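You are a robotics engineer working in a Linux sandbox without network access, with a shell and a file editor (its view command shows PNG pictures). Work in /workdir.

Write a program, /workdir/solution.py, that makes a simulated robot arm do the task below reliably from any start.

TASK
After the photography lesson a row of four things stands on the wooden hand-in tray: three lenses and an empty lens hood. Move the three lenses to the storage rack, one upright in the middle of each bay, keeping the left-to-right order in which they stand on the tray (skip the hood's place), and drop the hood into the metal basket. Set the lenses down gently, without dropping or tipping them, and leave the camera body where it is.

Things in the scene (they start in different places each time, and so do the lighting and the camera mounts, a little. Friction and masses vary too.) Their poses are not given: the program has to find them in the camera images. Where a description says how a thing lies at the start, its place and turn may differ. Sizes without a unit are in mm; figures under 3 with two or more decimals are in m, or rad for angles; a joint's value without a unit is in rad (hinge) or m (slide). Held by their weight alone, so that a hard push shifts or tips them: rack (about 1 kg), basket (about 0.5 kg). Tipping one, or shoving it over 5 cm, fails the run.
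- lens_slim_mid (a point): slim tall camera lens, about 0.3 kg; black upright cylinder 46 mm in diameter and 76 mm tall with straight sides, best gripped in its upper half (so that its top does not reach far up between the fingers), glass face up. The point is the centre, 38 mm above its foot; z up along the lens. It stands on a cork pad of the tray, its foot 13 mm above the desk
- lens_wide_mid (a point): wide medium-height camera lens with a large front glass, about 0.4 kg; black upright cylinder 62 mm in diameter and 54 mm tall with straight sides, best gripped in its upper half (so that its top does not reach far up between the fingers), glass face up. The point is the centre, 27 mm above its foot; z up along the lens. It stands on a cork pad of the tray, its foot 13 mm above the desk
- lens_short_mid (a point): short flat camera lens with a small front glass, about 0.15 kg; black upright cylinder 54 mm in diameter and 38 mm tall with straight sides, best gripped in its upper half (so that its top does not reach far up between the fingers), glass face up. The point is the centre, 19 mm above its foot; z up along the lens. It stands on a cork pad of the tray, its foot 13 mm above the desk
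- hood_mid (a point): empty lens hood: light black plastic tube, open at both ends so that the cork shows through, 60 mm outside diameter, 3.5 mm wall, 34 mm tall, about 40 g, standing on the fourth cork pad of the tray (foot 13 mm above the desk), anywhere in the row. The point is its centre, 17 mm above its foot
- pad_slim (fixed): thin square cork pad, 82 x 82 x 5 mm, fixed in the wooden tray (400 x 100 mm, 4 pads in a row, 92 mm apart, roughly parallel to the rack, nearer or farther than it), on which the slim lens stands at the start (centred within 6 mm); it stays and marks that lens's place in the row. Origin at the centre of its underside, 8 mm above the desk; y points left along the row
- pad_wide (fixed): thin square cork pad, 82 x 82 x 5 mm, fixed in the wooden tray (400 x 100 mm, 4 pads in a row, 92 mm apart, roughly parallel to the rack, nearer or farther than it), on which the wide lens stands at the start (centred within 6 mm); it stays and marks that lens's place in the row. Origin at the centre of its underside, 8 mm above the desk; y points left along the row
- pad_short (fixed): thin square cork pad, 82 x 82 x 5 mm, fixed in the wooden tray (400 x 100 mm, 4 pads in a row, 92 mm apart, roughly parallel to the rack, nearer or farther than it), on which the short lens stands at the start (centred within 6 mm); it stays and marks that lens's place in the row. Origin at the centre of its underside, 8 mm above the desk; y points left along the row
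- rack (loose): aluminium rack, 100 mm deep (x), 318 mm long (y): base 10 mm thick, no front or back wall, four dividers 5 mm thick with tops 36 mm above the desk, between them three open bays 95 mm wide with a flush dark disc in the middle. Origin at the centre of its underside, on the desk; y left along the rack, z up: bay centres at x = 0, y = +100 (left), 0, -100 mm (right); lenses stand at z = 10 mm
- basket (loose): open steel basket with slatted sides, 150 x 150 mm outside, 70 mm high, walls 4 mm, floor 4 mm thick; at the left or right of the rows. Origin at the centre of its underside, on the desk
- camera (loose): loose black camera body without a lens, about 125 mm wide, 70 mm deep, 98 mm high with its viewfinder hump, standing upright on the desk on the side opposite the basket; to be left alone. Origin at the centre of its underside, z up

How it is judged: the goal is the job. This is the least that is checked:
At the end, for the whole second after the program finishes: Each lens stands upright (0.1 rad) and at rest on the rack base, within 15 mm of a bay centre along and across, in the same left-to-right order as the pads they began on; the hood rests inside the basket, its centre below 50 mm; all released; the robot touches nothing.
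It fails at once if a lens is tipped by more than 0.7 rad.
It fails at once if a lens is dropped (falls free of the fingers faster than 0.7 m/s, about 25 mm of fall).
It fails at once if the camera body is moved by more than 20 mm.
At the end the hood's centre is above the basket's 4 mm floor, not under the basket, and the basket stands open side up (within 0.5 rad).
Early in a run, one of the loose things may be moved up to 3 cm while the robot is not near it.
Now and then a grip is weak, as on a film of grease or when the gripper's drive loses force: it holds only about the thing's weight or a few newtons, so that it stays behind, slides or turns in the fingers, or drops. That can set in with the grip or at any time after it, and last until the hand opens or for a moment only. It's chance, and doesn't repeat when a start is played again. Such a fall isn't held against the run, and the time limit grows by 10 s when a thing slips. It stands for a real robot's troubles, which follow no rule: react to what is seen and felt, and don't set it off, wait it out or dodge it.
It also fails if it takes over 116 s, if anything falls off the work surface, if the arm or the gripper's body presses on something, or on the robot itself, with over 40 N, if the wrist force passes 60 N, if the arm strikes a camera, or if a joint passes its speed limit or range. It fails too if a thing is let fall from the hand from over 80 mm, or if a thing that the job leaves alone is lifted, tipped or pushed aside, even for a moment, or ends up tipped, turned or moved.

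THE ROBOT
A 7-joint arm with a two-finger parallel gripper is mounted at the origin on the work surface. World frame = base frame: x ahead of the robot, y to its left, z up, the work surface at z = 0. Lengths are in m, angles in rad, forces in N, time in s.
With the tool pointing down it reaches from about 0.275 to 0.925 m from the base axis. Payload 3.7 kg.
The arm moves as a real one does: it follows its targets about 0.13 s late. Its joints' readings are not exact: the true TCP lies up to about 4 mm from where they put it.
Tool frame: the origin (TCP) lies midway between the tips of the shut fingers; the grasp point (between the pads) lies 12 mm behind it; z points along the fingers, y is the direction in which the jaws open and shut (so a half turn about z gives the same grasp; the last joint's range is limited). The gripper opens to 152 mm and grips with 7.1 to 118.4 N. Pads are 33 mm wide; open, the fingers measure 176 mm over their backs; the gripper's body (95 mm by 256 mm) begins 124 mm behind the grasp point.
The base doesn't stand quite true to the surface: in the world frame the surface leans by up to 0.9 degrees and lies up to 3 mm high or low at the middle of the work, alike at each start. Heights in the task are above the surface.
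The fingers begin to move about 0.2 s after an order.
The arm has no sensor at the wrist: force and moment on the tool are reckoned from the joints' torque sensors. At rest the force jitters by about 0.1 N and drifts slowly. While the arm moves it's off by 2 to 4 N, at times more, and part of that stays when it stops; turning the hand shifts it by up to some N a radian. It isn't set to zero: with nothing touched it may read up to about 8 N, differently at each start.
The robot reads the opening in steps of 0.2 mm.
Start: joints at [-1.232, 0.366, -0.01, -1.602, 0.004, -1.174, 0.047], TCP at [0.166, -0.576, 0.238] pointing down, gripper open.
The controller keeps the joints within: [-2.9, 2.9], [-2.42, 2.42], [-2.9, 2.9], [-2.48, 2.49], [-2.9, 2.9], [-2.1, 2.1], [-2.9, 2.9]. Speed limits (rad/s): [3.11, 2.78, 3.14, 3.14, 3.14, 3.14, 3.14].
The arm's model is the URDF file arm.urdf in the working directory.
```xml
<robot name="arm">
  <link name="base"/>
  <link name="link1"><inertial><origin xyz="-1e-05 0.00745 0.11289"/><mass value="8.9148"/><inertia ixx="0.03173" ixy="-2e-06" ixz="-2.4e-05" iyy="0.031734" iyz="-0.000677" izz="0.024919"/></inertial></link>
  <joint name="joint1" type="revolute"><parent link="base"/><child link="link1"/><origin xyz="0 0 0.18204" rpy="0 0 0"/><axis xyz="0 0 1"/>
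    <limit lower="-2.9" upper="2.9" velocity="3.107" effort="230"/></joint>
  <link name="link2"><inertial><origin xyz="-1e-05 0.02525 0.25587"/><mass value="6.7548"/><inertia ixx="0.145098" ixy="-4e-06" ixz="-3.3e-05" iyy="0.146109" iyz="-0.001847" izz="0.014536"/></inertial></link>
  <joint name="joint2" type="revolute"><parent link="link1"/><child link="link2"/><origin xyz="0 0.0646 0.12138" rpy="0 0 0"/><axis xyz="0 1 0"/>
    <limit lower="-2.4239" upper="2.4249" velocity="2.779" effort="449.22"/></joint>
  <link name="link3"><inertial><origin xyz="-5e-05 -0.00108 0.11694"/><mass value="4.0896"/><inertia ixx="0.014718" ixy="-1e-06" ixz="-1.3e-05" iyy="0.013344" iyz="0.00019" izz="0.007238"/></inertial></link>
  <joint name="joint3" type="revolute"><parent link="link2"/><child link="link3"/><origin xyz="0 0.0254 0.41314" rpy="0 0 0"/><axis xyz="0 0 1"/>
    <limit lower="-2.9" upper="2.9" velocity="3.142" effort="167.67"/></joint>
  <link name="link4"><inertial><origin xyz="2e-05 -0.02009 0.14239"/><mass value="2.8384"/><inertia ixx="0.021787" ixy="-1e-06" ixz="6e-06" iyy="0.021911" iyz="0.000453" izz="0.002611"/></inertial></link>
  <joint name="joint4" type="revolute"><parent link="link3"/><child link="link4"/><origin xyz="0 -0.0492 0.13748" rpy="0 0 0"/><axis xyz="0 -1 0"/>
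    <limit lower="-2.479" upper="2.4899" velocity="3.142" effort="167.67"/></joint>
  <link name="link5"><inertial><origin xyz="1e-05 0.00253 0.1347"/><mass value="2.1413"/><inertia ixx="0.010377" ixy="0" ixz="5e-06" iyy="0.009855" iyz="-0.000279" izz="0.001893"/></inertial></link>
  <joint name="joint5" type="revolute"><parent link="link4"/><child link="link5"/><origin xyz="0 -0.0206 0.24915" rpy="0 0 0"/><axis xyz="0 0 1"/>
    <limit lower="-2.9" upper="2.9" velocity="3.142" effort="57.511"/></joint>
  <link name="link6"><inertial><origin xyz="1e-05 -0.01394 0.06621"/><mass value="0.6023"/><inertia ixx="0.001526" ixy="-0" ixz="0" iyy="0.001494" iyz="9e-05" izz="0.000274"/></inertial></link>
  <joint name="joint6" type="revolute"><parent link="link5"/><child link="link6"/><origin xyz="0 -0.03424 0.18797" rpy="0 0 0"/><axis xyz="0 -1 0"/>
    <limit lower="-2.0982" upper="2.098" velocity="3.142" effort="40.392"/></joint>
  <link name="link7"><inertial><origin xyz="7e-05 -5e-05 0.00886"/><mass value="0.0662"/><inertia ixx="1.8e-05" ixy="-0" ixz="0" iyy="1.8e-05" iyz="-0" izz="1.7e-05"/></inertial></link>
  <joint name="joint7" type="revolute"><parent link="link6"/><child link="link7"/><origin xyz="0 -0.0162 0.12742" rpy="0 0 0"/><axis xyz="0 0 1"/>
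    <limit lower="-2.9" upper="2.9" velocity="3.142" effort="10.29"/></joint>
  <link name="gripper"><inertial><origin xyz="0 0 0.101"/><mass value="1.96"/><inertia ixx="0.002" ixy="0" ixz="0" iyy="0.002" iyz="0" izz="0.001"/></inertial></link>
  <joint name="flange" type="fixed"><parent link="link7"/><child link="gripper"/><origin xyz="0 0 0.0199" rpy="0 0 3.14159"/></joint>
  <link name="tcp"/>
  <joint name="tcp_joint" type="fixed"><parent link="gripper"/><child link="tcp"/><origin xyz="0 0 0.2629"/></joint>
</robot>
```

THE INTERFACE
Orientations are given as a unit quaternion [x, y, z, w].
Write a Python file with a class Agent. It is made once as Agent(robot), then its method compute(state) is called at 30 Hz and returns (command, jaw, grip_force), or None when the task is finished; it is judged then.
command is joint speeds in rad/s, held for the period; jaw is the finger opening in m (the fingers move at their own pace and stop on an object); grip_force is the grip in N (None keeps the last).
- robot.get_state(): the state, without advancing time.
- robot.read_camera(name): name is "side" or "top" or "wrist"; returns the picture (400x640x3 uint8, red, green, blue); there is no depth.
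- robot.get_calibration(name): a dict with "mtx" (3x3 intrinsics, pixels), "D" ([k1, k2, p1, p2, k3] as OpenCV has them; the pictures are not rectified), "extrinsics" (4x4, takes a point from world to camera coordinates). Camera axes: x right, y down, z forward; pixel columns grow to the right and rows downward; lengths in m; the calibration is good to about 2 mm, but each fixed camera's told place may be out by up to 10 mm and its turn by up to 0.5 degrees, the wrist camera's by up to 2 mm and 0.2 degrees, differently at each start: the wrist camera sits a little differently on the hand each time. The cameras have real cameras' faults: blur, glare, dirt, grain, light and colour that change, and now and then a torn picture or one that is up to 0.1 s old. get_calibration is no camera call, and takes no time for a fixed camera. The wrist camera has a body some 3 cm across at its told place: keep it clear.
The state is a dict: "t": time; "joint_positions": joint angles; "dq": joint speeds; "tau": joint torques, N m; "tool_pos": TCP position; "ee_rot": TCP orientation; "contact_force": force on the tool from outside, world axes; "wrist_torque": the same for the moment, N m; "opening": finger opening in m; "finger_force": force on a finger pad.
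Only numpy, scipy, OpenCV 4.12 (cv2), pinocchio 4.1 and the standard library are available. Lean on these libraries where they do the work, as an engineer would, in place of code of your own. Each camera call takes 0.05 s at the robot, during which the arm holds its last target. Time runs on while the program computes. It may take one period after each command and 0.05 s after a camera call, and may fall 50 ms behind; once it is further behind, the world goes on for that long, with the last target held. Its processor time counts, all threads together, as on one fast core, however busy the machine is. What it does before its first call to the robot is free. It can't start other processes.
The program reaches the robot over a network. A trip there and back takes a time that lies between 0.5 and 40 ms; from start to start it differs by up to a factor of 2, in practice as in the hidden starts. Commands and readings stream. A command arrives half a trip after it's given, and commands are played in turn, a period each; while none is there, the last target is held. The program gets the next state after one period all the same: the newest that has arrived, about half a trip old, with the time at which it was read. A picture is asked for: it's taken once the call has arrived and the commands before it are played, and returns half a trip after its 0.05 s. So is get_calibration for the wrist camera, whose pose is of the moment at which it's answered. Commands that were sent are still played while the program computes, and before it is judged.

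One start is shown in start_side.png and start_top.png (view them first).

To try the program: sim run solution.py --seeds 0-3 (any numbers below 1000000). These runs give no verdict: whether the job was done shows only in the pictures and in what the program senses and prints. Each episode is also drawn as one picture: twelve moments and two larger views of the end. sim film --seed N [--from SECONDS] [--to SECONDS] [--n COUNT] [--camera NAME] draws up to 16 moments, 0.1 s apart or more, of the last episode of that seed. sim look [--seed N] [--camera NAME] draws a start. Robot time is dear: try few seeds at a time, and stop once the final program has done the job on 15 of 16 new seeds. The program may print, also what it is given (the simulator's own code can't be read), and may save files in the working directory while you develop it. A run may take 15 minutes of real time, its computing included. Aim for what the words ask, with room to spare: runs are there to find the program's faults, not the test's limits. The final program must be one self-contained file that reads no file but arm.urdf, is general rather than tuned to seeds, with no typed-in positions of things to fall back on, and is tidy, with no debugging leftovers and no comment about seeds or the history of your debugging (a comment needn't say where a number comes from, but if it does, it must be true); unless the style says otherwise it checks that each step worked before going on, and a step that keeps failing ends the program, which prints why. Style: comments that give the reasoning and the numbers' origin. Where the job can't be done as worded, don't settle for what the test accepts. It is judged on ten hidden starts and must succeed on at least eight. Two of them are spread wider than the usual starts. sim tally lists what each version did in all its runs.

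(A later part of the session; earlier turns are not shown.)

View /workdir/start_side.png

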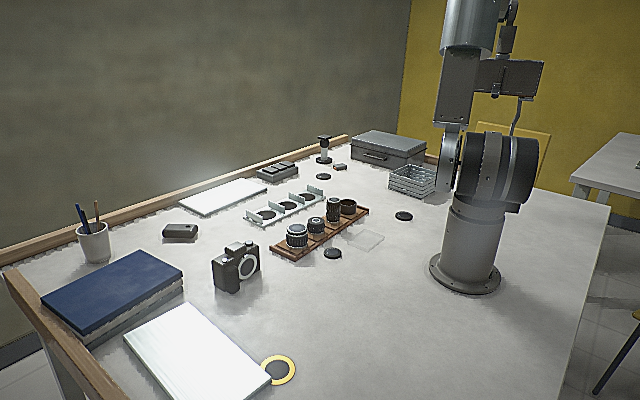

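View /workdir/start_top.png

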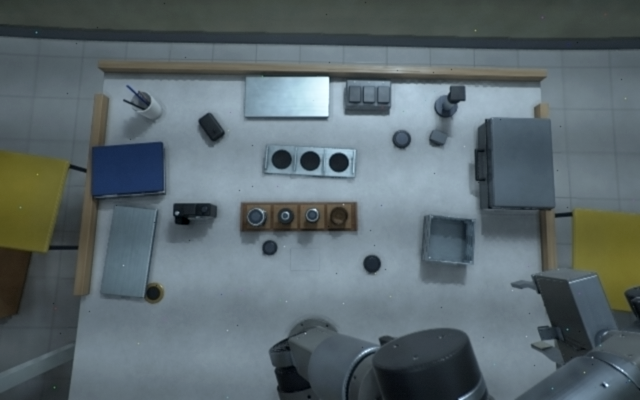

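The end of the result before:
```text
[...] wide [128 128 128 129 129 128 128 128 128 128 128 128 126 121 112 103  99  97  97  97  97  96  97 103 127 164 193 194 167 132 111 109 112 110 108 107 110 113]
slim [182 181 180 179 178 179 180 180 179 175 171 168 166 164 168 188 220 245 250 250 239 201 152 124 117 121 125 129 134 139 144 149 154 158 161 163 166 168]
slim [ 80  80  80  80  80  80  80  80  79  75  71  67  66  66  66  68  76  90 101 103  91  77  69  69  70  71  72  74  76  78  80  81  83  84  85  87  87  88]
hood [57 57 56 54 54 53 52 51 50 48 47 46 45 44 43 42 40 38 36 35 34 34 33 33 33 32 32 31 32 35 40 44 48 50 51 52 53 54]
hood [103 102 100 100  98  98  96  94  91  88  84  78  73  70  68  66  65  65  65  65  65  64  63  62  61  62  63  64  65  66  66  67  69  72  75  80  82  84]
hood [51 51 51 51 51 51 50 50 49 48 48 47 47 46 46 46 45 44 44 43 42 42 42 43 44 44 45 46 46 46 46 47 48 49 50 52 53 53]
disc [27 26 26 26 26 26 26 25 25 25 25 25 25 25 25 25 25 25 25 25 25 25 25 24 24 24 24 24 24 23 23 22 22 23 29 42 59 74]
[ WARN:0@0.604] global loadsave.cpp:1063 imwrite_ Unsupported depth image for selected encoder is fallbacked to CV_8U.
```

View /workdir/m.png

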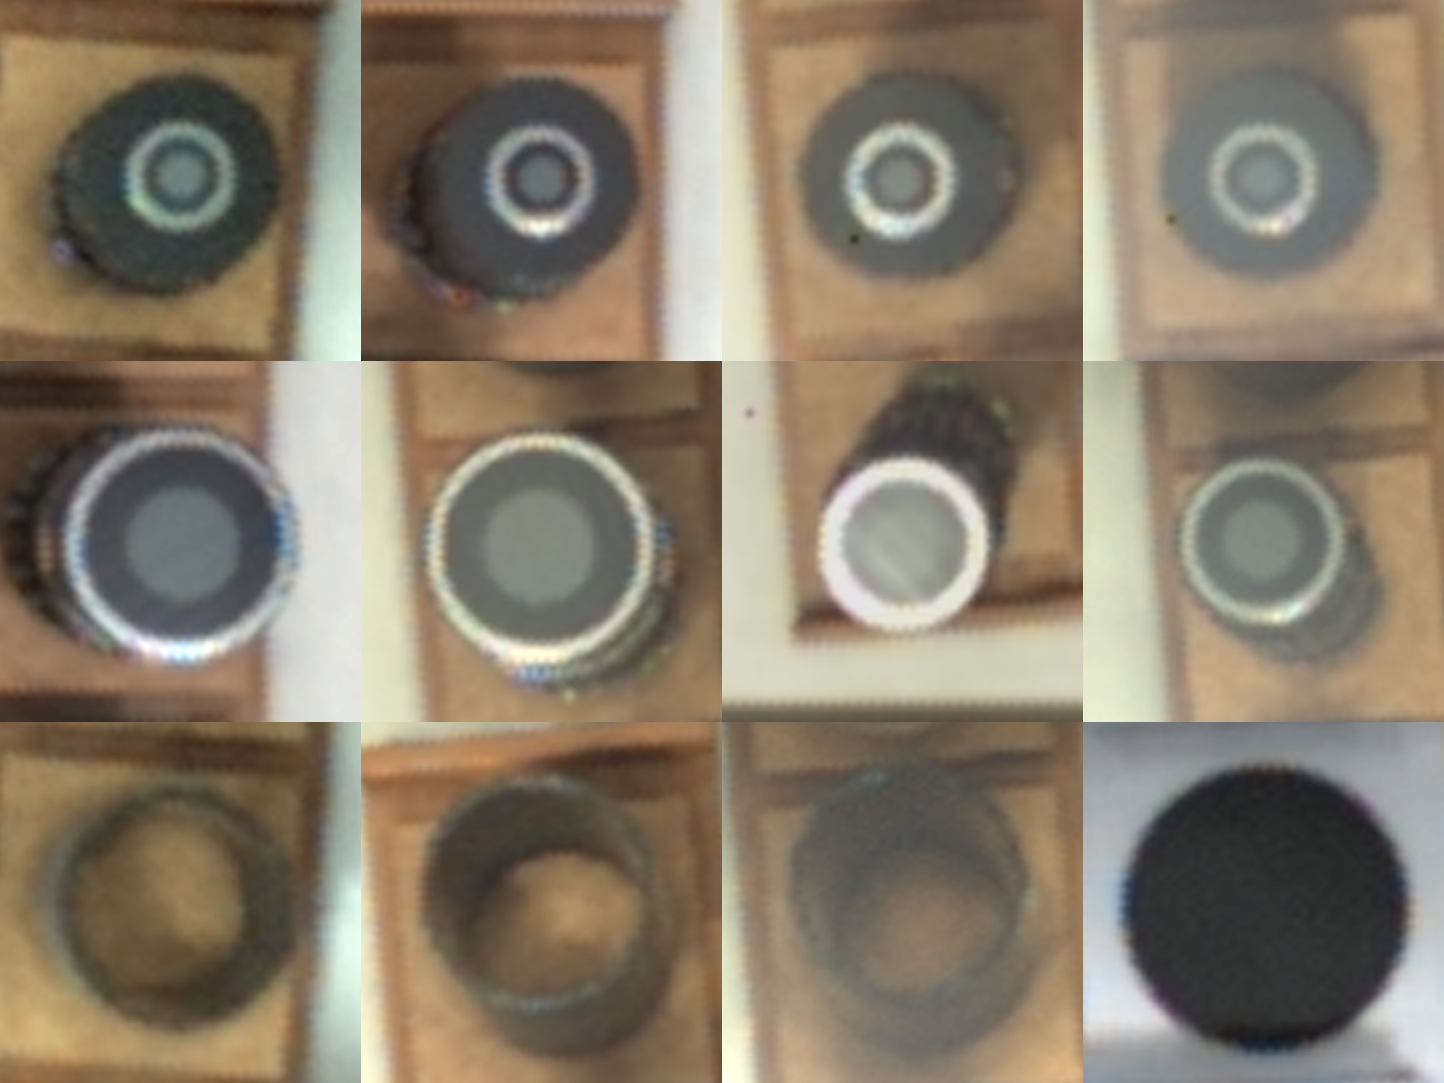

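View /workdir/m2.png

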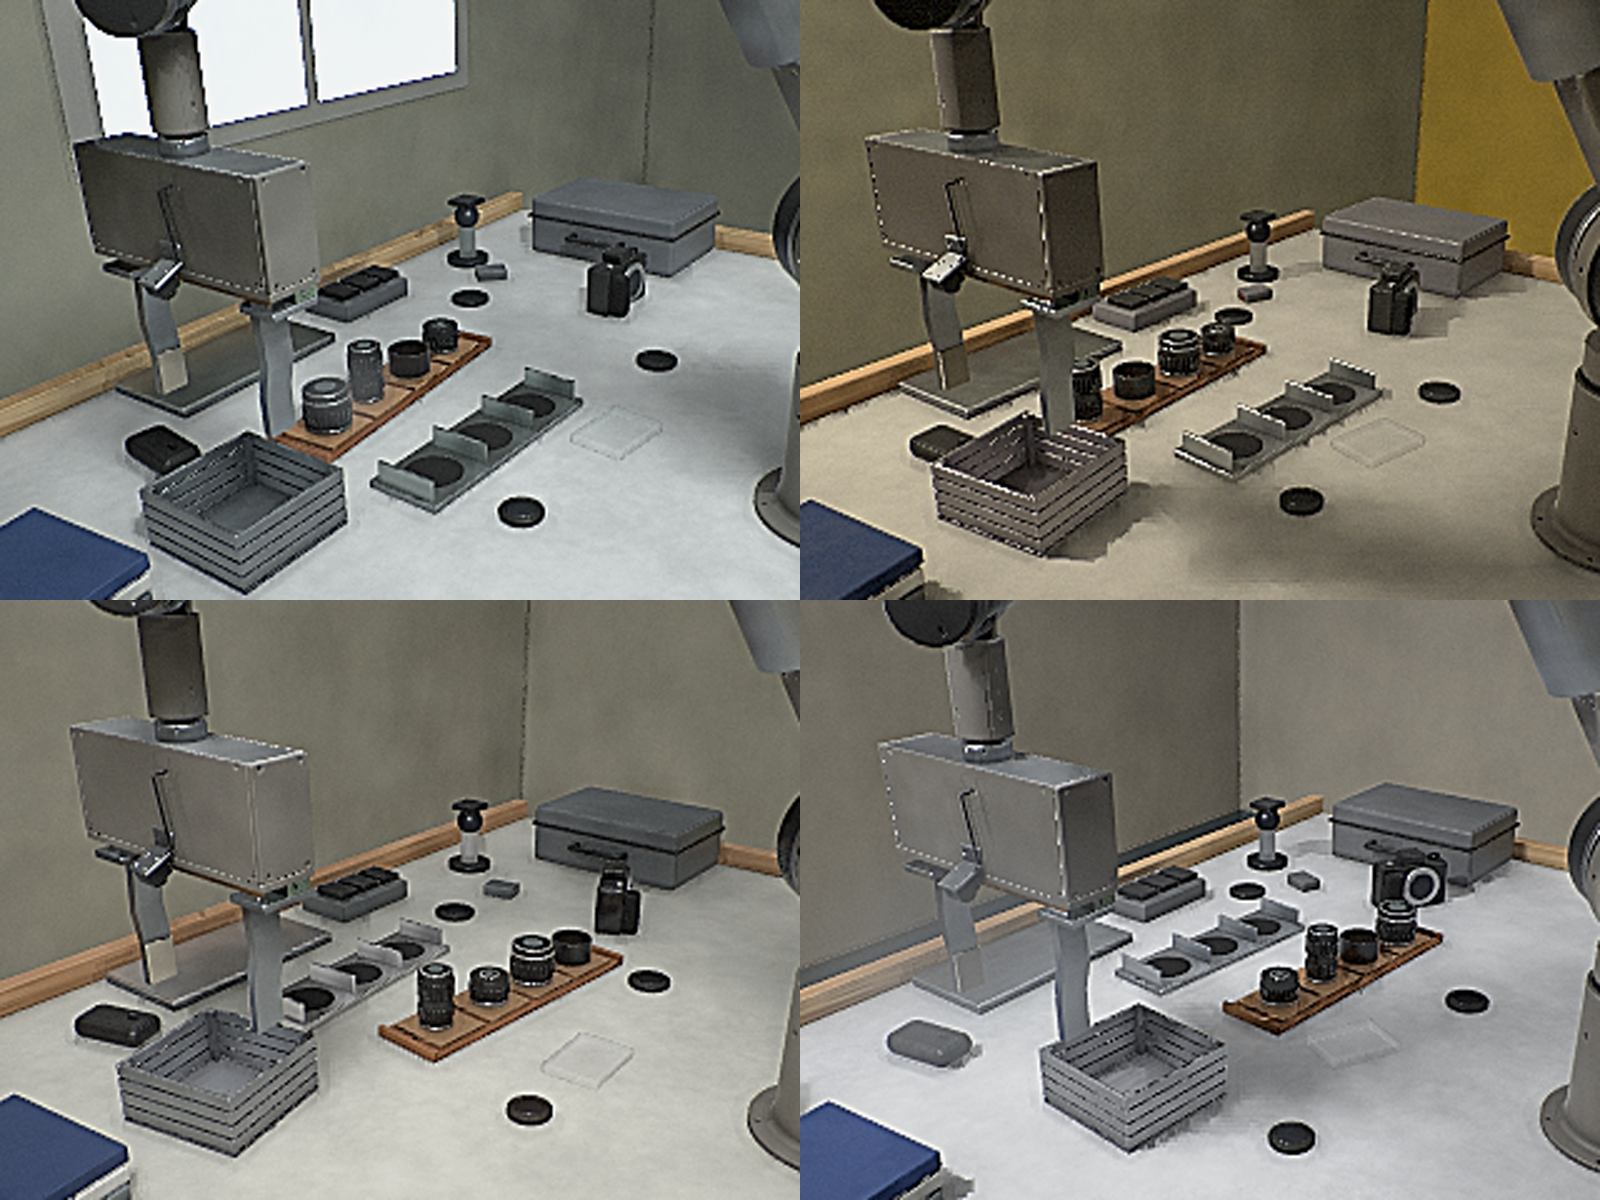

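```bash
cd /workdir; mkdir -p tops; for s in $(seq 10 45); do f=$(sim look --seed $s --camera top | awk '{print $2}'); mv $f tops/$s.png; done
cat > a_vision.py <<'E'
"""Move three lenses from the hand-in tray to the rack, and the lens hood to the basket.

Seeing: a picture is resampled onto a level plane at the height of the feature sought, where
the feature has its true size, and is correlated with a drawing of it. The top camera gives
rough places; the wrist camera, which shares the arm's own errors, gives the exact ones.

Moving: the jaws open across the rows, where neither neighbours nor dividers are in the way.
Lenses travel low, by the lane between tray and rack, and are set down by feel.

Lengths are in m. Sizes come from the task description unless a comment says otherwise.
"""
from dataclasses import dataclass
from typing import NamedTuple

import cv2
import numpy as np
import pinocchio as pin
from scipy.optimize import linear_sum_assignment
from scipy.spatial.distance import cdist
from scipy.spatial.transform import Rotation

cv2.setNumThreads(1)  # All threads' time is charged, so more of them gain nothing.

# The scene.
PAD_Z = 0.013
PAD_OFFSETS = (0.138, 0.046, -0.046, -0.138)  # along the tray, left to right
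RACK_Z = 0.010
BAY_OFFSETS = (0.1, 0.0, -0.1)                # along the rack, left to right
DIVIDER_OFFSETS = (0.15, 0.05, -0.05, -0.15)
DIVIDER_Z = 0.036
ROW_HALF_DEPTH = 0.05                         # of tray and rack alike
DISC_RADIUS = 0.0355                          # measured in wrist pictures
BASKET_HALF, BASKET_Z, BASKET_FLOOR_Z = 0.075, 0.070, 0.004
HOOD_WALL = 0.0035


@dataclass(eq=False)
class Thing:
    """A lens or the hood: its shape, and what is known of its place."""
    name: str
    radius: float
    height: float
    ring: float = 0.0        # radius of the bright ring round a lens's glass; the hood has none
    xy: np.ndarray = None
    foot_z: float = PAD_Z
    bay: int = None

    @property
    def top_z(self):
        return self.foot_z + self.height


class Fix(NamedTuple):
    """A pose on the desk, and how well the picture agreed with it (1 at best)."""
    xy: np.ndarray
    yaw: float
    score: float = 0.0

    def point(self, x, y):
        return self.xy + turn(self.yaw) @ (x, y)

    def local(self, xy):
        return (xy - self.xy) @ turn(self.yaw)


def turn(yaw):
    return np.array([[np.cos(yaw), -np.sin(yaw)], [np.sin(yaw), np.cos(yaw)]])


# ---------------------------------------------------------------------------- seeing

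class View:
    """One picture with its calibration and a mask of the pixels that show the scene."""

    def __init__(self, image, calibration):
        self.image = image.astype(np.float32)
        self.calibration = calibration
        self.mtx, self.dist = np.asarray(calibration["mtx"]), np.asarray(calibration["D"])
        self.extrinsics = np.asarray(calibration["extrinsics"])
        self.eye = np.linalg.inv(self.extrinsics)[:3, 3]
        self.clear = np.ones(image.shape[:2], np.float32)

    def hide(self, points):
        """Mask out the convex body with these corners."""
        local = points @ self.extrinsics[:3, :3].T + self.extrinsics[:3, 3]
        pixels, _ = cv2.projectPoints(local, np.zeros(3), np.zeros(3), self.mtx, self.dist)
        cv2.fillConvexPoly(self.clear, cv2.convexHull(np.round(pixels).astype(np.int32)), 0)

    def plan(self, frame, z, cells, res):
        """Picture and mask on the plane z, `cells` each way of `frame`; x runs along columns."""
        to_world = np.zeros((4, 3))
        to_world[:2, :2] = res * turn(frame.yaw)
        to_world[:, 2] = *frame.point(*(-res * cells)), z, 1
        maps = cv2.initUndistortRectifyMap(
            self.mtx, self.dist, np.linalg.inv(self.extrinsics[:3] @ to_world), np.eye(3),
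            tuple(2 * cells + 1), cv2.CV_32FC1)
        return (cv2.remap(self.image, *maps, cv2.INTER_LINEAR, borderMode=cv2.BORDER_REPLICATE),
                cv2.remap(self.clear, *maps, cv2.INTER_NEAREST))

    def parallax(self, frame, z, depth):
        """Shift and scale, on the plane z, of an outline that lies `depth` below `frame`."""
        scale = (self.eye[2] - z) / (self.eye[2] - z + depth)
        return (1 - scale) * frame.local(self.eye[:2]), scale

    def pixel_size(self, z):
        return (self.eye[2] - z) / self.mtx[0, 0]


def blur(image, sigma):
    return cv2.GaussianBlur(np.float32(image), (0, 0), sigma)


def lightness(rgb):
    """Log brightness: a contrast then counts the same in shadow as in full light."""
    return np.log(cv2.cvtColor(rgb, cv2.COLOR_RGB2GRAY) + 8)


def warmth(rgb):
    """High on wood and cork, near zero on grey and black."""
    return (rgb[..., 0] - rgb[..., 2]) / (rgb[..., 0] + rgb[..., 2] + 20)


def correlate(image, clear, drawing, weight, min_seen):
    """Normalised correlation with both sides masked (OpenCV masks the template only)."""
    def total(a, b):
        return cv2.matchTemplate(a * clear, b * weight, cv2.TM_CCORR)

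    image = image - image.mean()
    n = np.maximum(total(1, 1), 1)
    mean_i, mean_d = total(image, 1) / n, total(1, drawing) / n
    var_i = total(image ** 2, 1) / n - mean_i ** 2
    var_d = total(1, drawing ** 2) / n - mean_d ** 2
    score = (total(image, drawing) / n - mean_i * mean_d) / np.sqrt(np.abs(var_i * var_d) + 1e-6)
    return np.where(n >= min_seen * weight.sum(), score, 0)


def peak(score):
    """The best score and its place (column, row), refined by a parabola through its neighbours."""
    _, best, _, (col, row) = cv2.minMaxLoc(score)
    place = np.array([col, row], float)
    for axis, (line, i) in enumerate(((score[row], col), (score[:, col], row))):
        if 0 < i < len(line) - 1:
            place[axis] += (line[i + 1] - line[i - 1]) / (
                2 * (2 * best - line[i + 1] - line[i - 1]) + 1e-9)
    return best, place


def search(view, near, z, reach, yaws, res, half, feature, draw, min_seen=0.7):
    """Best Fix within `reach` of `near` for a drawing of half-size `half` on the plane z.

    draw(x, y, frame) gives the expected `feature` and the area in which it counts.
    """
    size = np.ceil(np.broadcast_to(half, 2) / res).astype(int)
    span = np.ceil(np.broadcast_to(reach, 2) / res).astype(int)
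    x, y = np.meshgrid(*(res * np.arange(-n, n + 1) for n in size))
    fixes = []
    for yaw in yaws:
        frame = Fix(np.asarray(near), yaw)
        image, clear = view.plan(frame, z, size + span, res)
        drawing, weight = draw(x, y, frame)
        drawing = blur(drawing, 0.9 * view.pixel_size(z) / res)  # the cameras blur about a pixel
        score, place = peak(correlate(feature(image), clear, drawing, np.float32(weight), min_seen))
        fixes.append(Fix(frame.point(*(res * (place - span))), yaw, score))
    return max(fixes, key=lambda fix: fix.score)


def find_tray(view, near, reach, yaws, res):
    """A warm 400 x 100 mm strip on the grey desk, with four dull things on it."""
    def draw(x, y, _):
        things = np.min([np.hypot(x, y - pad) for pad in PAD_OFFSETS], axis=0) < 0.035
        return (abs(x) < ROW_HALF_DEPTH) & (abs(y) < 0.2), ~things

    return search(view, near, PAD_Z, reach, yaws, res, (0.075, 0.225), warmth, draw)


def find_rack(view, near, reach, yaws, res, min_seen=0.7):
    """Three dark discs on light metal. Only their close surround counts: the rest glints."""
    def draw(x, y, _):
        r = np.min([np.hypot(x, y - bay) for bay in BAY_OFFSETS], axis=0)
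        return r > DISC_RADIUS, (r > 0.02) & (r < 0.045)

    return search(view, near, RACK_Z, reach, yaws, res, (0.05, 0.15), lightness, draw, min_seen)


def find_lens(view, lens, near, z, reach):
    """The bright ring (about 4 mm wide) on the top face, and the paler middle of the glass."""
    def draw(x, y, _):
        r = np.hypot(x, y)
        return (abs(r - lens.ring) < 0.002) + 0.35 * (r < lens.ring / 2), r < lens.radius

    return search(view, near, z, reach, [0], 0.001, lens.radius, lightness, draw)


def find_hood(view, hood, near, z, reach):
    """The dark wall of an upright tube as this camera would see it, with the ground inside."""
    def draw(x, y, frame):
        slices = [view.parallax(frame, z, depth) for depth in np.linspace(0, hood.height, 8)]
        r = np.array([np.hypot(x - shift[0], y - shift[1]) / scale for shift, scale in slices])
        inside = r.max(axis=0) < hood.radius - HOOD_WALL
        # The ground inside lies in the tube's shade, so it is drawn half as light.
        return (r.min(axis=0) > hood.radius) + 0.5 * inside, r.min(axis=0) < hood.radius + 0.007

    def redness(rgb):  # cork stands out from black plastic best in the red channel
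        return np.log(rgb[..., 0] + 8)

    return search(view, near, z, reach, [0], 0.001, hood.radius + 0.025, redness, draw)


def find_thing(view, thing, near, z, reach):
    """Where the middle of the thing's top appears on the plane z."""
    return (find_lens if thing.ring else find_hood)(view, thing, near, z, reach)


def find_basket(view, near, reach, res):
    """Steel can be as grey as the desk, so go by edges: slatted walls round a smooth floor."""
    def draw(x, y, frame):
        slices = [view.parallax(frame, BASKET_Z, depth) for depth in np.linspace(0, BASKET_Z, 12)]
        walls = [abs(np.maximum(abs(x - shift[0]), abs(y - shift[1])) / scale - BASKET_HALF + 0.002)
                 < 0.004 for shift, scale in slices]
        return np.any(walls, axis=0) + 0.5 * walls[0], np.ones_like(x)

    def edges(rgb):
        light = lightness(rgb)
        slope = cv2.magnitude(cv2.Sobel(light, -1, 1, 0), cv2.Sobel(light, -1, 0, 1))
        return np.tanh(slope / 0.3)  # saturates, lest the outlines of black things dominate

    return search(view, near, BASKET_Z, reach, np.arange(-np.pi / 4, np.pi / 4, 0.08), res,
                  BASKET_HALF + 0.03, edges, draw)
E
cat > v3.py <<'E'
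from a_vision import *
import pickle,glob,time
np.set_printoptions(precision=4,suppress=True,linewidth=200)
F=[pickle.load(open(f,'rb'))[0] for f in sorted(glob.glob('d/s_*'))]
def px(v,p):
    l=np.array(p)@v.extrinsics[:3,:3].T+v.extrinsics[:3,3]
    return np.round(cv2.projectPoints(l,np.zeros(3),np.zeros(3),v.mtx,v.dist)[0]).astype(np.int32)
def box(im,v,f,hx,hy,z,c): cv2.polylines(im,[px(v,[[*f.point(a*hx,b*hy),z] for a,b in((1,1),(1,-1),(-1,-1),(-1,1))])],True,c)
out=[]
for f in sorted(glob.glob('tops/*')):
    im=cv2.imread(f);v=View(im[:,:,::-1],F[0][0][2]);t=time.time()
    Y=np.arange(-.6,.61,.06)
    T=find_tray(v,(.6,0),.3,Y,.005);Rk=find_rack(v,(.6,0),.3,Y,.005)
    B=[find_basket(v,(.57,s*.35),.2,.004) for s in(1,-1)]
    print(f,T.xy,round(T.yaw,2),round(T.score,2),Rk.xy,round(Rk.yaw,2),round(Rk.score,2),[(b.xy,round(b.score,2)) for b in B],round(time.time()-t,2))
    box(im,v,T,.05,.2,.01,(0,0,255));box(im,v,Rk,.05,.159,.01,(0,255,0));box(im,v,max(B,key=lambda b:b.score),.075,.075,.07,(255,0,255))
    out.append(im[90:290,150:490])
cv2.imwrite('m.png',np.vstack([np.hstack(out[i:i+6]) for i in range(0,36,6)]))
TH=[Thing('slim',.023,.076,.0186),Thing('wide',.031,.054,.0268),Thing('short',.027,.038,.0115),Thing('hood',.03,.034)]
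for sh in F:
    v=View(*sh[0][1:3]);T=find_tray(v,(.6,0),.3,Y,.005);Rk=find_rack(v,(.6,0),.3,Y,.005);B=max([find_basket(v,(.57,s*.35),.2,.004) for s in(1,-1)],key=lambda b:b.score)
    print(T,Rk,B,find_basket(View(*sh[7][1:3]),B.xy,.05,.002),sep='\n')
    for i in (5,6):
        w=View(*sh[i][1:3]);w.clear[250:]=0
        print(find_rack(w,Rk.xy,.045,Rk.yaw+np.arange(-.1,.1,.02),.0015,.3))
        for th in TH:
            r=[find_thing(w,th,T.point(0,p),th.top_z,.04) for p in PAD_OFFSETS]
            print(' ',th.name,np.array([a.score for a in r]).round(2),max(r,key=lambda a:a.score).xy)
E
python3 v3.py
```

View /workdir/m.png

```text
tops/10.png [ 0.5306 -0.0074] -0.12 0.94 [ 0.7115 -0.0243] -0.0 0.93 [(array([0.5142, 0.3486]), 0.51), (array([ 0.6918, -0.2588]), 0.29)] 0.21
tops/11.png [0.4395 0.0841] -0.12 0.78 [0.6294 0.1306] -0.06 0.74 [(array([0.4284, 0.1952]), 0.42), (array([ 0.4226, -0.4256]), 0.48)] 0.2
tops/12.png [ 0.6268 -0.0886] -0.12 0.86 [0.4377 0.0003] -0.12 0.91 [(array([0.5927, 0.4771]), 0.29), (array([ 0.404 , -0.3393]), 0.57)] 0.21
tops/13.png [0.6089 0.1422] -0.06 0.89 [0.4384 0.1307] -0.12 0.88 [(array([0.4187, 0.4147]), 0.57), (array([ 0.6078, -0.148 ]), 0.26)] 0.21
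tops/14.png [0.6595 0.0411] 0.06 0.86 [0.4717 0.0232] -0.0 0.9 [(array([0.4408, 0.3277]), 0.5), (array([ 0.7564, -0.2377]), 0.28)] 0.2
tops/15.png [0.5083 0.1206] -0.12 0.95 [0.6932 0.0331] -0.06 0.91 [(array([0.724 , 0.2575]), 0.39), (array([ 0.7441, -0.1856]), 0.32)] 0.22
tops/16.png [ 0.6157 -0.1526] -0.0 0.9 [ 0.4268 -0.1025] 0.06 0.89 [(array([0.6743, 0.2113]), 0.35), (array([ 0.4308, -0.391 ]), 0.55)] 0.19
tops/17.png [ 0.494  -0.1073] -0.06 0.94 [ 0.6744 -0.0868] -0.0 0.91 [(array([0.7134, 0.2302]), 0.38), (array([ 0.4405, -0.4196]), 0.5)] 0.22
tops/18.png [ 0.6324 -0.1142] -0.12 0.92 [ 0.4298 -0.087 ] -0.0 0.84 [(array([0.3917, 0.2617]), 0.62), (array([ 0.532 , -0.5101]), 0.28)] 0.23
tops/19.png [ 0.6246 -0.0703] -0.12 0.89 [ 0.4397 -0.0419] -0.0 0.89 [(array([0.5609, 0.3384]), 0.53), (array([ 0.7509, -0.3124]), 0.26)] 0.23
tops/20.png [ 0.6232 -0.0196] -0.0 0.91 [0.4303 0.0306] 0.06 0.89 [(array([0.5994, 0.3479]), 0.5), (array([ 0.6717, -0.2613]), 0.31)] 0.22
tops/21.png [ 0.4138 -0.0586] -0.06 0.92 [ 0.6036 -0.0141] -0.06 0.89 [(array([0.6854, 0.1688]), 0.34), (array([ 0.4986, -0.3648]), 0.54)] 0.23
tops/22.png [0.6762 0.0457] -0.0 0.81 [ 0.4828 -0.048 ] 0.06 0.87 [(array([0.4861, 0.4586]), 0.33), (array([ 0.3997, -0.413 ]), 0.49)] 0.24
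tops/23.png [ 0.4788 -0.0828] -0.12 0.93 [ 0.6697 -0.0645] -0.12 0.89 [(array([0.7171, 0.1741]), 0.41), (array([ 0.4306, -0.4058]), 0.46)] 0.25
tops/24.png [0.6834 0.0442] -0.06 0.84 [0.4881 0.0337] -0.12 0.91 [(array([0.6976, 0.1593]), 0.38), (array([ 0.4034, -0.2754]), 0.59)] 0.21
tops/25.png [ 0.4635 -0.0835] -0.0 0.94 [ 0.6487 -0.0597] 0.06 0.88 [(array([0.7033, 0.2384]), 0.36), (array([ 0.4343, -0.3937]), 0.42)] 0.24
tops/26.png [0.4978 0.0783] -0.0 0.94 [0.6997 0.1069] -0.12 0.93 [(array([0.4938, 0.4007]), 0.47), (array([ 0.6616, -0.2876]), 0.32)] 0.23
tops/27.png [0.6806 0.0742] -0.06 0.88 [0.4854 0.0231] -0.12 0.93 [(array([0.4039, 0.398 ]), 0.52), (array([ 0.507 , -0.3684]), 0.36)] 0.22
tops/28.png [0.4628 0.0199] -0.12 0.93 [ 0.6317 -0.0523] 0.06 0.9 [(array([0.5466, 0.3692]), 0.45), (array([ 0.4451, -0.4405]), 0.28)] 0.23
tops/29.png [0.4807 0.1025] -0.06 0.91 [0.6779 0.0432] -0.0 0.85 [(array([0.4857, 0.4135]), 0.4), (array([ 0.5459, -0.5193]), 0.31)] 0.22
tops/30.png [0.4725 0.1271] -0.0 0.9 [0.6794 0.1785] -0.06 0.89 [(array([0.6815, 0.1691]), 0.35), (array([ 0.5389, -0.3516]), 0.43)] 0.22
tops/31.png [ 0.623  -0.0897] -0.06 0.89 [ 0.4433 -0.0792] -0.12 0.9 [(array([0.5329, 0.4115]), 0.44), (array([ 0.709 , -0.2037]), 0.3)] 0.22
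tops/32.png [0.6808 0.11  ] -0.06 0.85 [0.4754 0.0598] 0.06 0.8 [(array([0.3754, 0.4904]), 0.39), (array([ 0.517 , -0.3233]), 0.56)] 0.2
tops/33.png [ 0.6491 -0.0256] -0.12 0.83 [0.4534 0.008 ] -0.06 0.9 [(array([0.5577, 0.4003]), 0.44), (array([ 0.7517, -0.1865]), 0.32)] 0.19
tops/34.png [ 0.4731 -0.026 ] -0.0 0.93 [ 0.6745 -0.0458] 0.06 0.87 [(array([0.5054, 0.3534]), 0.55), (array([ 0.659 , -0.2549]), 0.31)] 0.18
tops/35.png [ 0.6296 -0.0077] 0.06 0.86 [0.4442 0.0496] 0.06 0.88 [(array([0.6801, 0.2396]), 0.36), (array([ 0.5895, -0.3756]), 0.48)] 0.19
tops/36.png [0.4442 0.0584] -0.06 0.95 [0.6504 0.0641] 0.06 0.89 [(array([0.7167, 0.2843]), 0.36), (array([ 0.5577, -0.3263]), 0.5)] 0.19
tops/37.png [0.5776 0.0631] 0.06 0.89 [0.3976 0.0885] -0.12 0.82 [(array([0.452 , 0.3933]), 0.54), (array([ 0.5908, -0.4668]), 0.27)] 0.17
tops/38.png [0.4745 0.061 ] -0.0 0.92 [0.6766 0.0276] -0.06 0.73 [(array([0.5771, 0.371 ]), 0.49), (array([ 0.6659, -0.2085]), 0.29)] 0.18
tops/39.png [0.6431 0.1612] -0.06 0.77 [0.4494 0.1293] -0.06 0.75 [(array([0.4753, 0.4077]), 0.45), (array([ 0.3644, -0.2617]), 0.28)] 0.19
tops/40.png [0.5953 0.1527] -0.12 0.89 [0.4075 0.1256] -0.06 0.9 [(array([0.4559, 0.3666]), 0.43), (array([ 0.5347, -0.4912]), 0.31)] 0.19
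tops/41.png [0.5024 0.0392] 0.06 0.88 [ 0.6933 -0.0152] -0.0 0.93 [(array([0.6118, 0.4061]), 0.42), (array([ 0.401 , -0.2885]), 0.29)] 0.19
tops/42.png [0.5169 0.0349] -0.0 0.9 [0.697  0.0913] -0.0 0.86 [(array([0.5797, 0.3748]), 0.43), (array([ 0.5162, -0.4633]), 0.31)] 0.2
tops/43.png [0.5029 0.0392] 0.06 0.91 [0.6984 0.0536] -0.06 0.92 [(array([0.5406, 0.3645]), 0.5), (array([ 0.5236, -0.238 ]), 0.3)] 0.21
tops/44.png [ 0.4271 -0.0863] 0.12 0.94 [ 0.6185 -0.0087] -0.0 0.87 [(array([0.6856, 0.1853]), 0.29), (array([ 0.5034, -0.3968]), 0.48)] 0.19
tops/45.png [ 0.4637 -0.0618] 0.06 0.91 [ 0.6565 -0.0324] -0.0 0.91 [(array([0.7056, 0.179 ]), 0.32), (array([ 0.6151, -0.3433]), 0.46)] 0.19
Fix(xy=array([0.5968, 0.0664]), yaw=np.float64(0.05999999999999939), score=0.899523913860321)
Fix(xy=array([0.415 , 0.1291]), yaw=np.float64(-5.551115123125783e-16), score=0.9276341795921326)
Fix(xy=array([0.5046, 0.3861]), yaw=np.float64(0.014601836602551321), score=0.49274691939353943)
Fix(xy=array([0.5166, 0.3839]), yaw=np.float64(0.014601836602551321), score=0.473102867603302)
Fix(xy=array([0.4183, 0.0968]), yaw=np.float64(-0.020000000000000545), score=0.8293646574020386)
  slim [0.   0.43 0.27 0.22] [0.612 0.1  ]
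  wide [0.   0.34 0.27 0.47] [ 0.6214 -0.0825]
  short [0.   0.38 0.62 0.86] [ 0.6255 -0.0846]
  hood [0.   0.33 0.74 0.68] [0.6188 0.0006]
Fix(xy=array([0.4158, 0.0949]), yaw=np.float64(-0.020000000000000545), score=0.7436056137084961)
  slim [0.24 0.78 0.29 0.3 ] [0.6098 0.0967]
  wide [0.74 0.32 0.26 0.43] [0.5997 0.1853]
  short [0.6  0.36 0.59 0.4 ] [0.6042 0.1886]
  hood [0.48 0.54 0.7  0.44] [ 0.6159 -0.    ]
Fix(xy=array([0.6488, 0.0342]), yaw=np.float64(-5.551115123125783e-16), score=0.8623768091201782)
Fix(xy=array([0.4591, 0.012 ]), yaw=np.float64(-0.0600000000000005), score=0.8782534003257751)
Fix(xy=array([0.5486, 0.3481]), yaw=np.float64(0.09460183660255128), score=0.4805522859096527)
Fix(xy=array([0.551 , 0.3506]), yaw=np.float64(0.17460183660255124), score=0.41086724400520325)
Fix(xy=array([0.4395, 0.0169]), yaw=np.float64(-0.060000000000000484), score=0.8990461230278015)
  slim [0.   0.29 0.28 0.26] [0.6469 0.0637]
  wide [0.   0.34 0.81 0.4 ] [ 0.6527 -0.0112]
  short [0.37 0.35 0.38 0.85] [ 0.6515 -0.0997]
  hood [0.34 0.47 0.39 0.57] [ 0.6505 -0.1014]
Fix(xy=array([0.4387, 0.0156]), yaw=np.float64(-0.08000000000000049), score=0.8870090842247009)
  slim [0.83 0.32 0.35 0.  ] [0.651  0.1794]
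  wide [0.3  0.36 0.79 0.27] [ 0.6517 -0.0132]
  short [0.36 0.63 0.61 0.1 ] [0.6376 0.0761]
  hood [0.47 0.69 0.36 0.43] [0.651  0.0799]
Fix(xy=array([ 0.4659, -0.0481]), yaw=np.float64(-0.12000000000000044), score=0.7364392280578613)
Fix(xy=array([0.6651, 0.032 ]), yaw=np.float64(-5.551115123125783e-16), score=0.6864938735961914)
Fix(xy=array([0.5622, 0.3636]), yaw=np.float64(0.09460183660255128), score=0.4593760669231415)
Fix(xy=array([0.5654, 0.3693]), yaw=np.float64(0.2546018366025513), score=0.472219854593277)
Fix(xy=array([0.6696, 0.0434]), yaw=np.float64(0.03999999999999945), score=0.7962074279785156)
  slim [0.81 0.31 0.28 0.29] [0.4801 0.0957]
  wide [0.3  0.41 0.9  0.35] [ 0.459  -0.0945]
  short [0.34 0.88 0.4  0.58] [ 0.4672 -0.0026]
  hood [0.53 0.52 0.33 0.72] [ 0.4541 -0.1868]
Fix(xy=array([0.6688, 0.0419]), yaw=np.float64(0.03999999999999945), score=0.9116680026054382)
  slim [0.87 0.3  0.13 0.  ] [0.4797 0.0933]
  wide [0.33 0.29 0.28 0.  ] [0.5089 0.1224]
  short [0.37 0.93 0.28 0.  ] [ 0.4664 -0.0039]
  hood [0.33 0.54 0.47 0.  ] [ 0.4686 -0.0086]
Fix(xy=array([ 0.4733, -0.1346]), yaw=np.float64(-0.0600000000000005), score=0.9041253328323364)
Fix(xy=array([ 0.6742, -0.0801]), yaw=np.float64(-0.12000000000000044), score=0.8875948190689087)
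Fix(xy=array([0.4755, 0.2578]), yaw=np.float64(-0.06539816339744864), score=0.5705167651176453)
Fix(xy=array([0.4771, 0.2821]), yaw=np.float64(-0.06539816339744864), score=0.6361446380615234)
Fix(xy=array([ 0.6655, -0.0844]), yaw=np.float64(-0.10000000000000042), score=0.9344881772994995)
  slim [0.29 0.83 0.25 0.  ] [ 0.4692 -0.0884]
  wide [0.33 0.28 0.32 0.  ] [0.5083 0.0257]
  short [0.84 0.38 0.35 0.  ] [0.4788 0.0016]
  hood [0.56 0.32 0.57 0.  ] [ 0.4646 -0.1821]
Fix(xy=array([ 0.6639, -0.085 ]), yaw=np.float64(-0.10000000000000042), score=0.9233322739601135)
  slim [0.22 0.39 0.   0.  ] [ 0.4801 -0.0487]
  wide [0.26 0.37 0.   0.  ] [ 0.4742 -0.0643]
  short [0.8  0.23 0.   0.  ] [0.4775 0.0005]
  hood [0.59 0.46 0.   0.  ] [ 0.4768 -0.0044]
```

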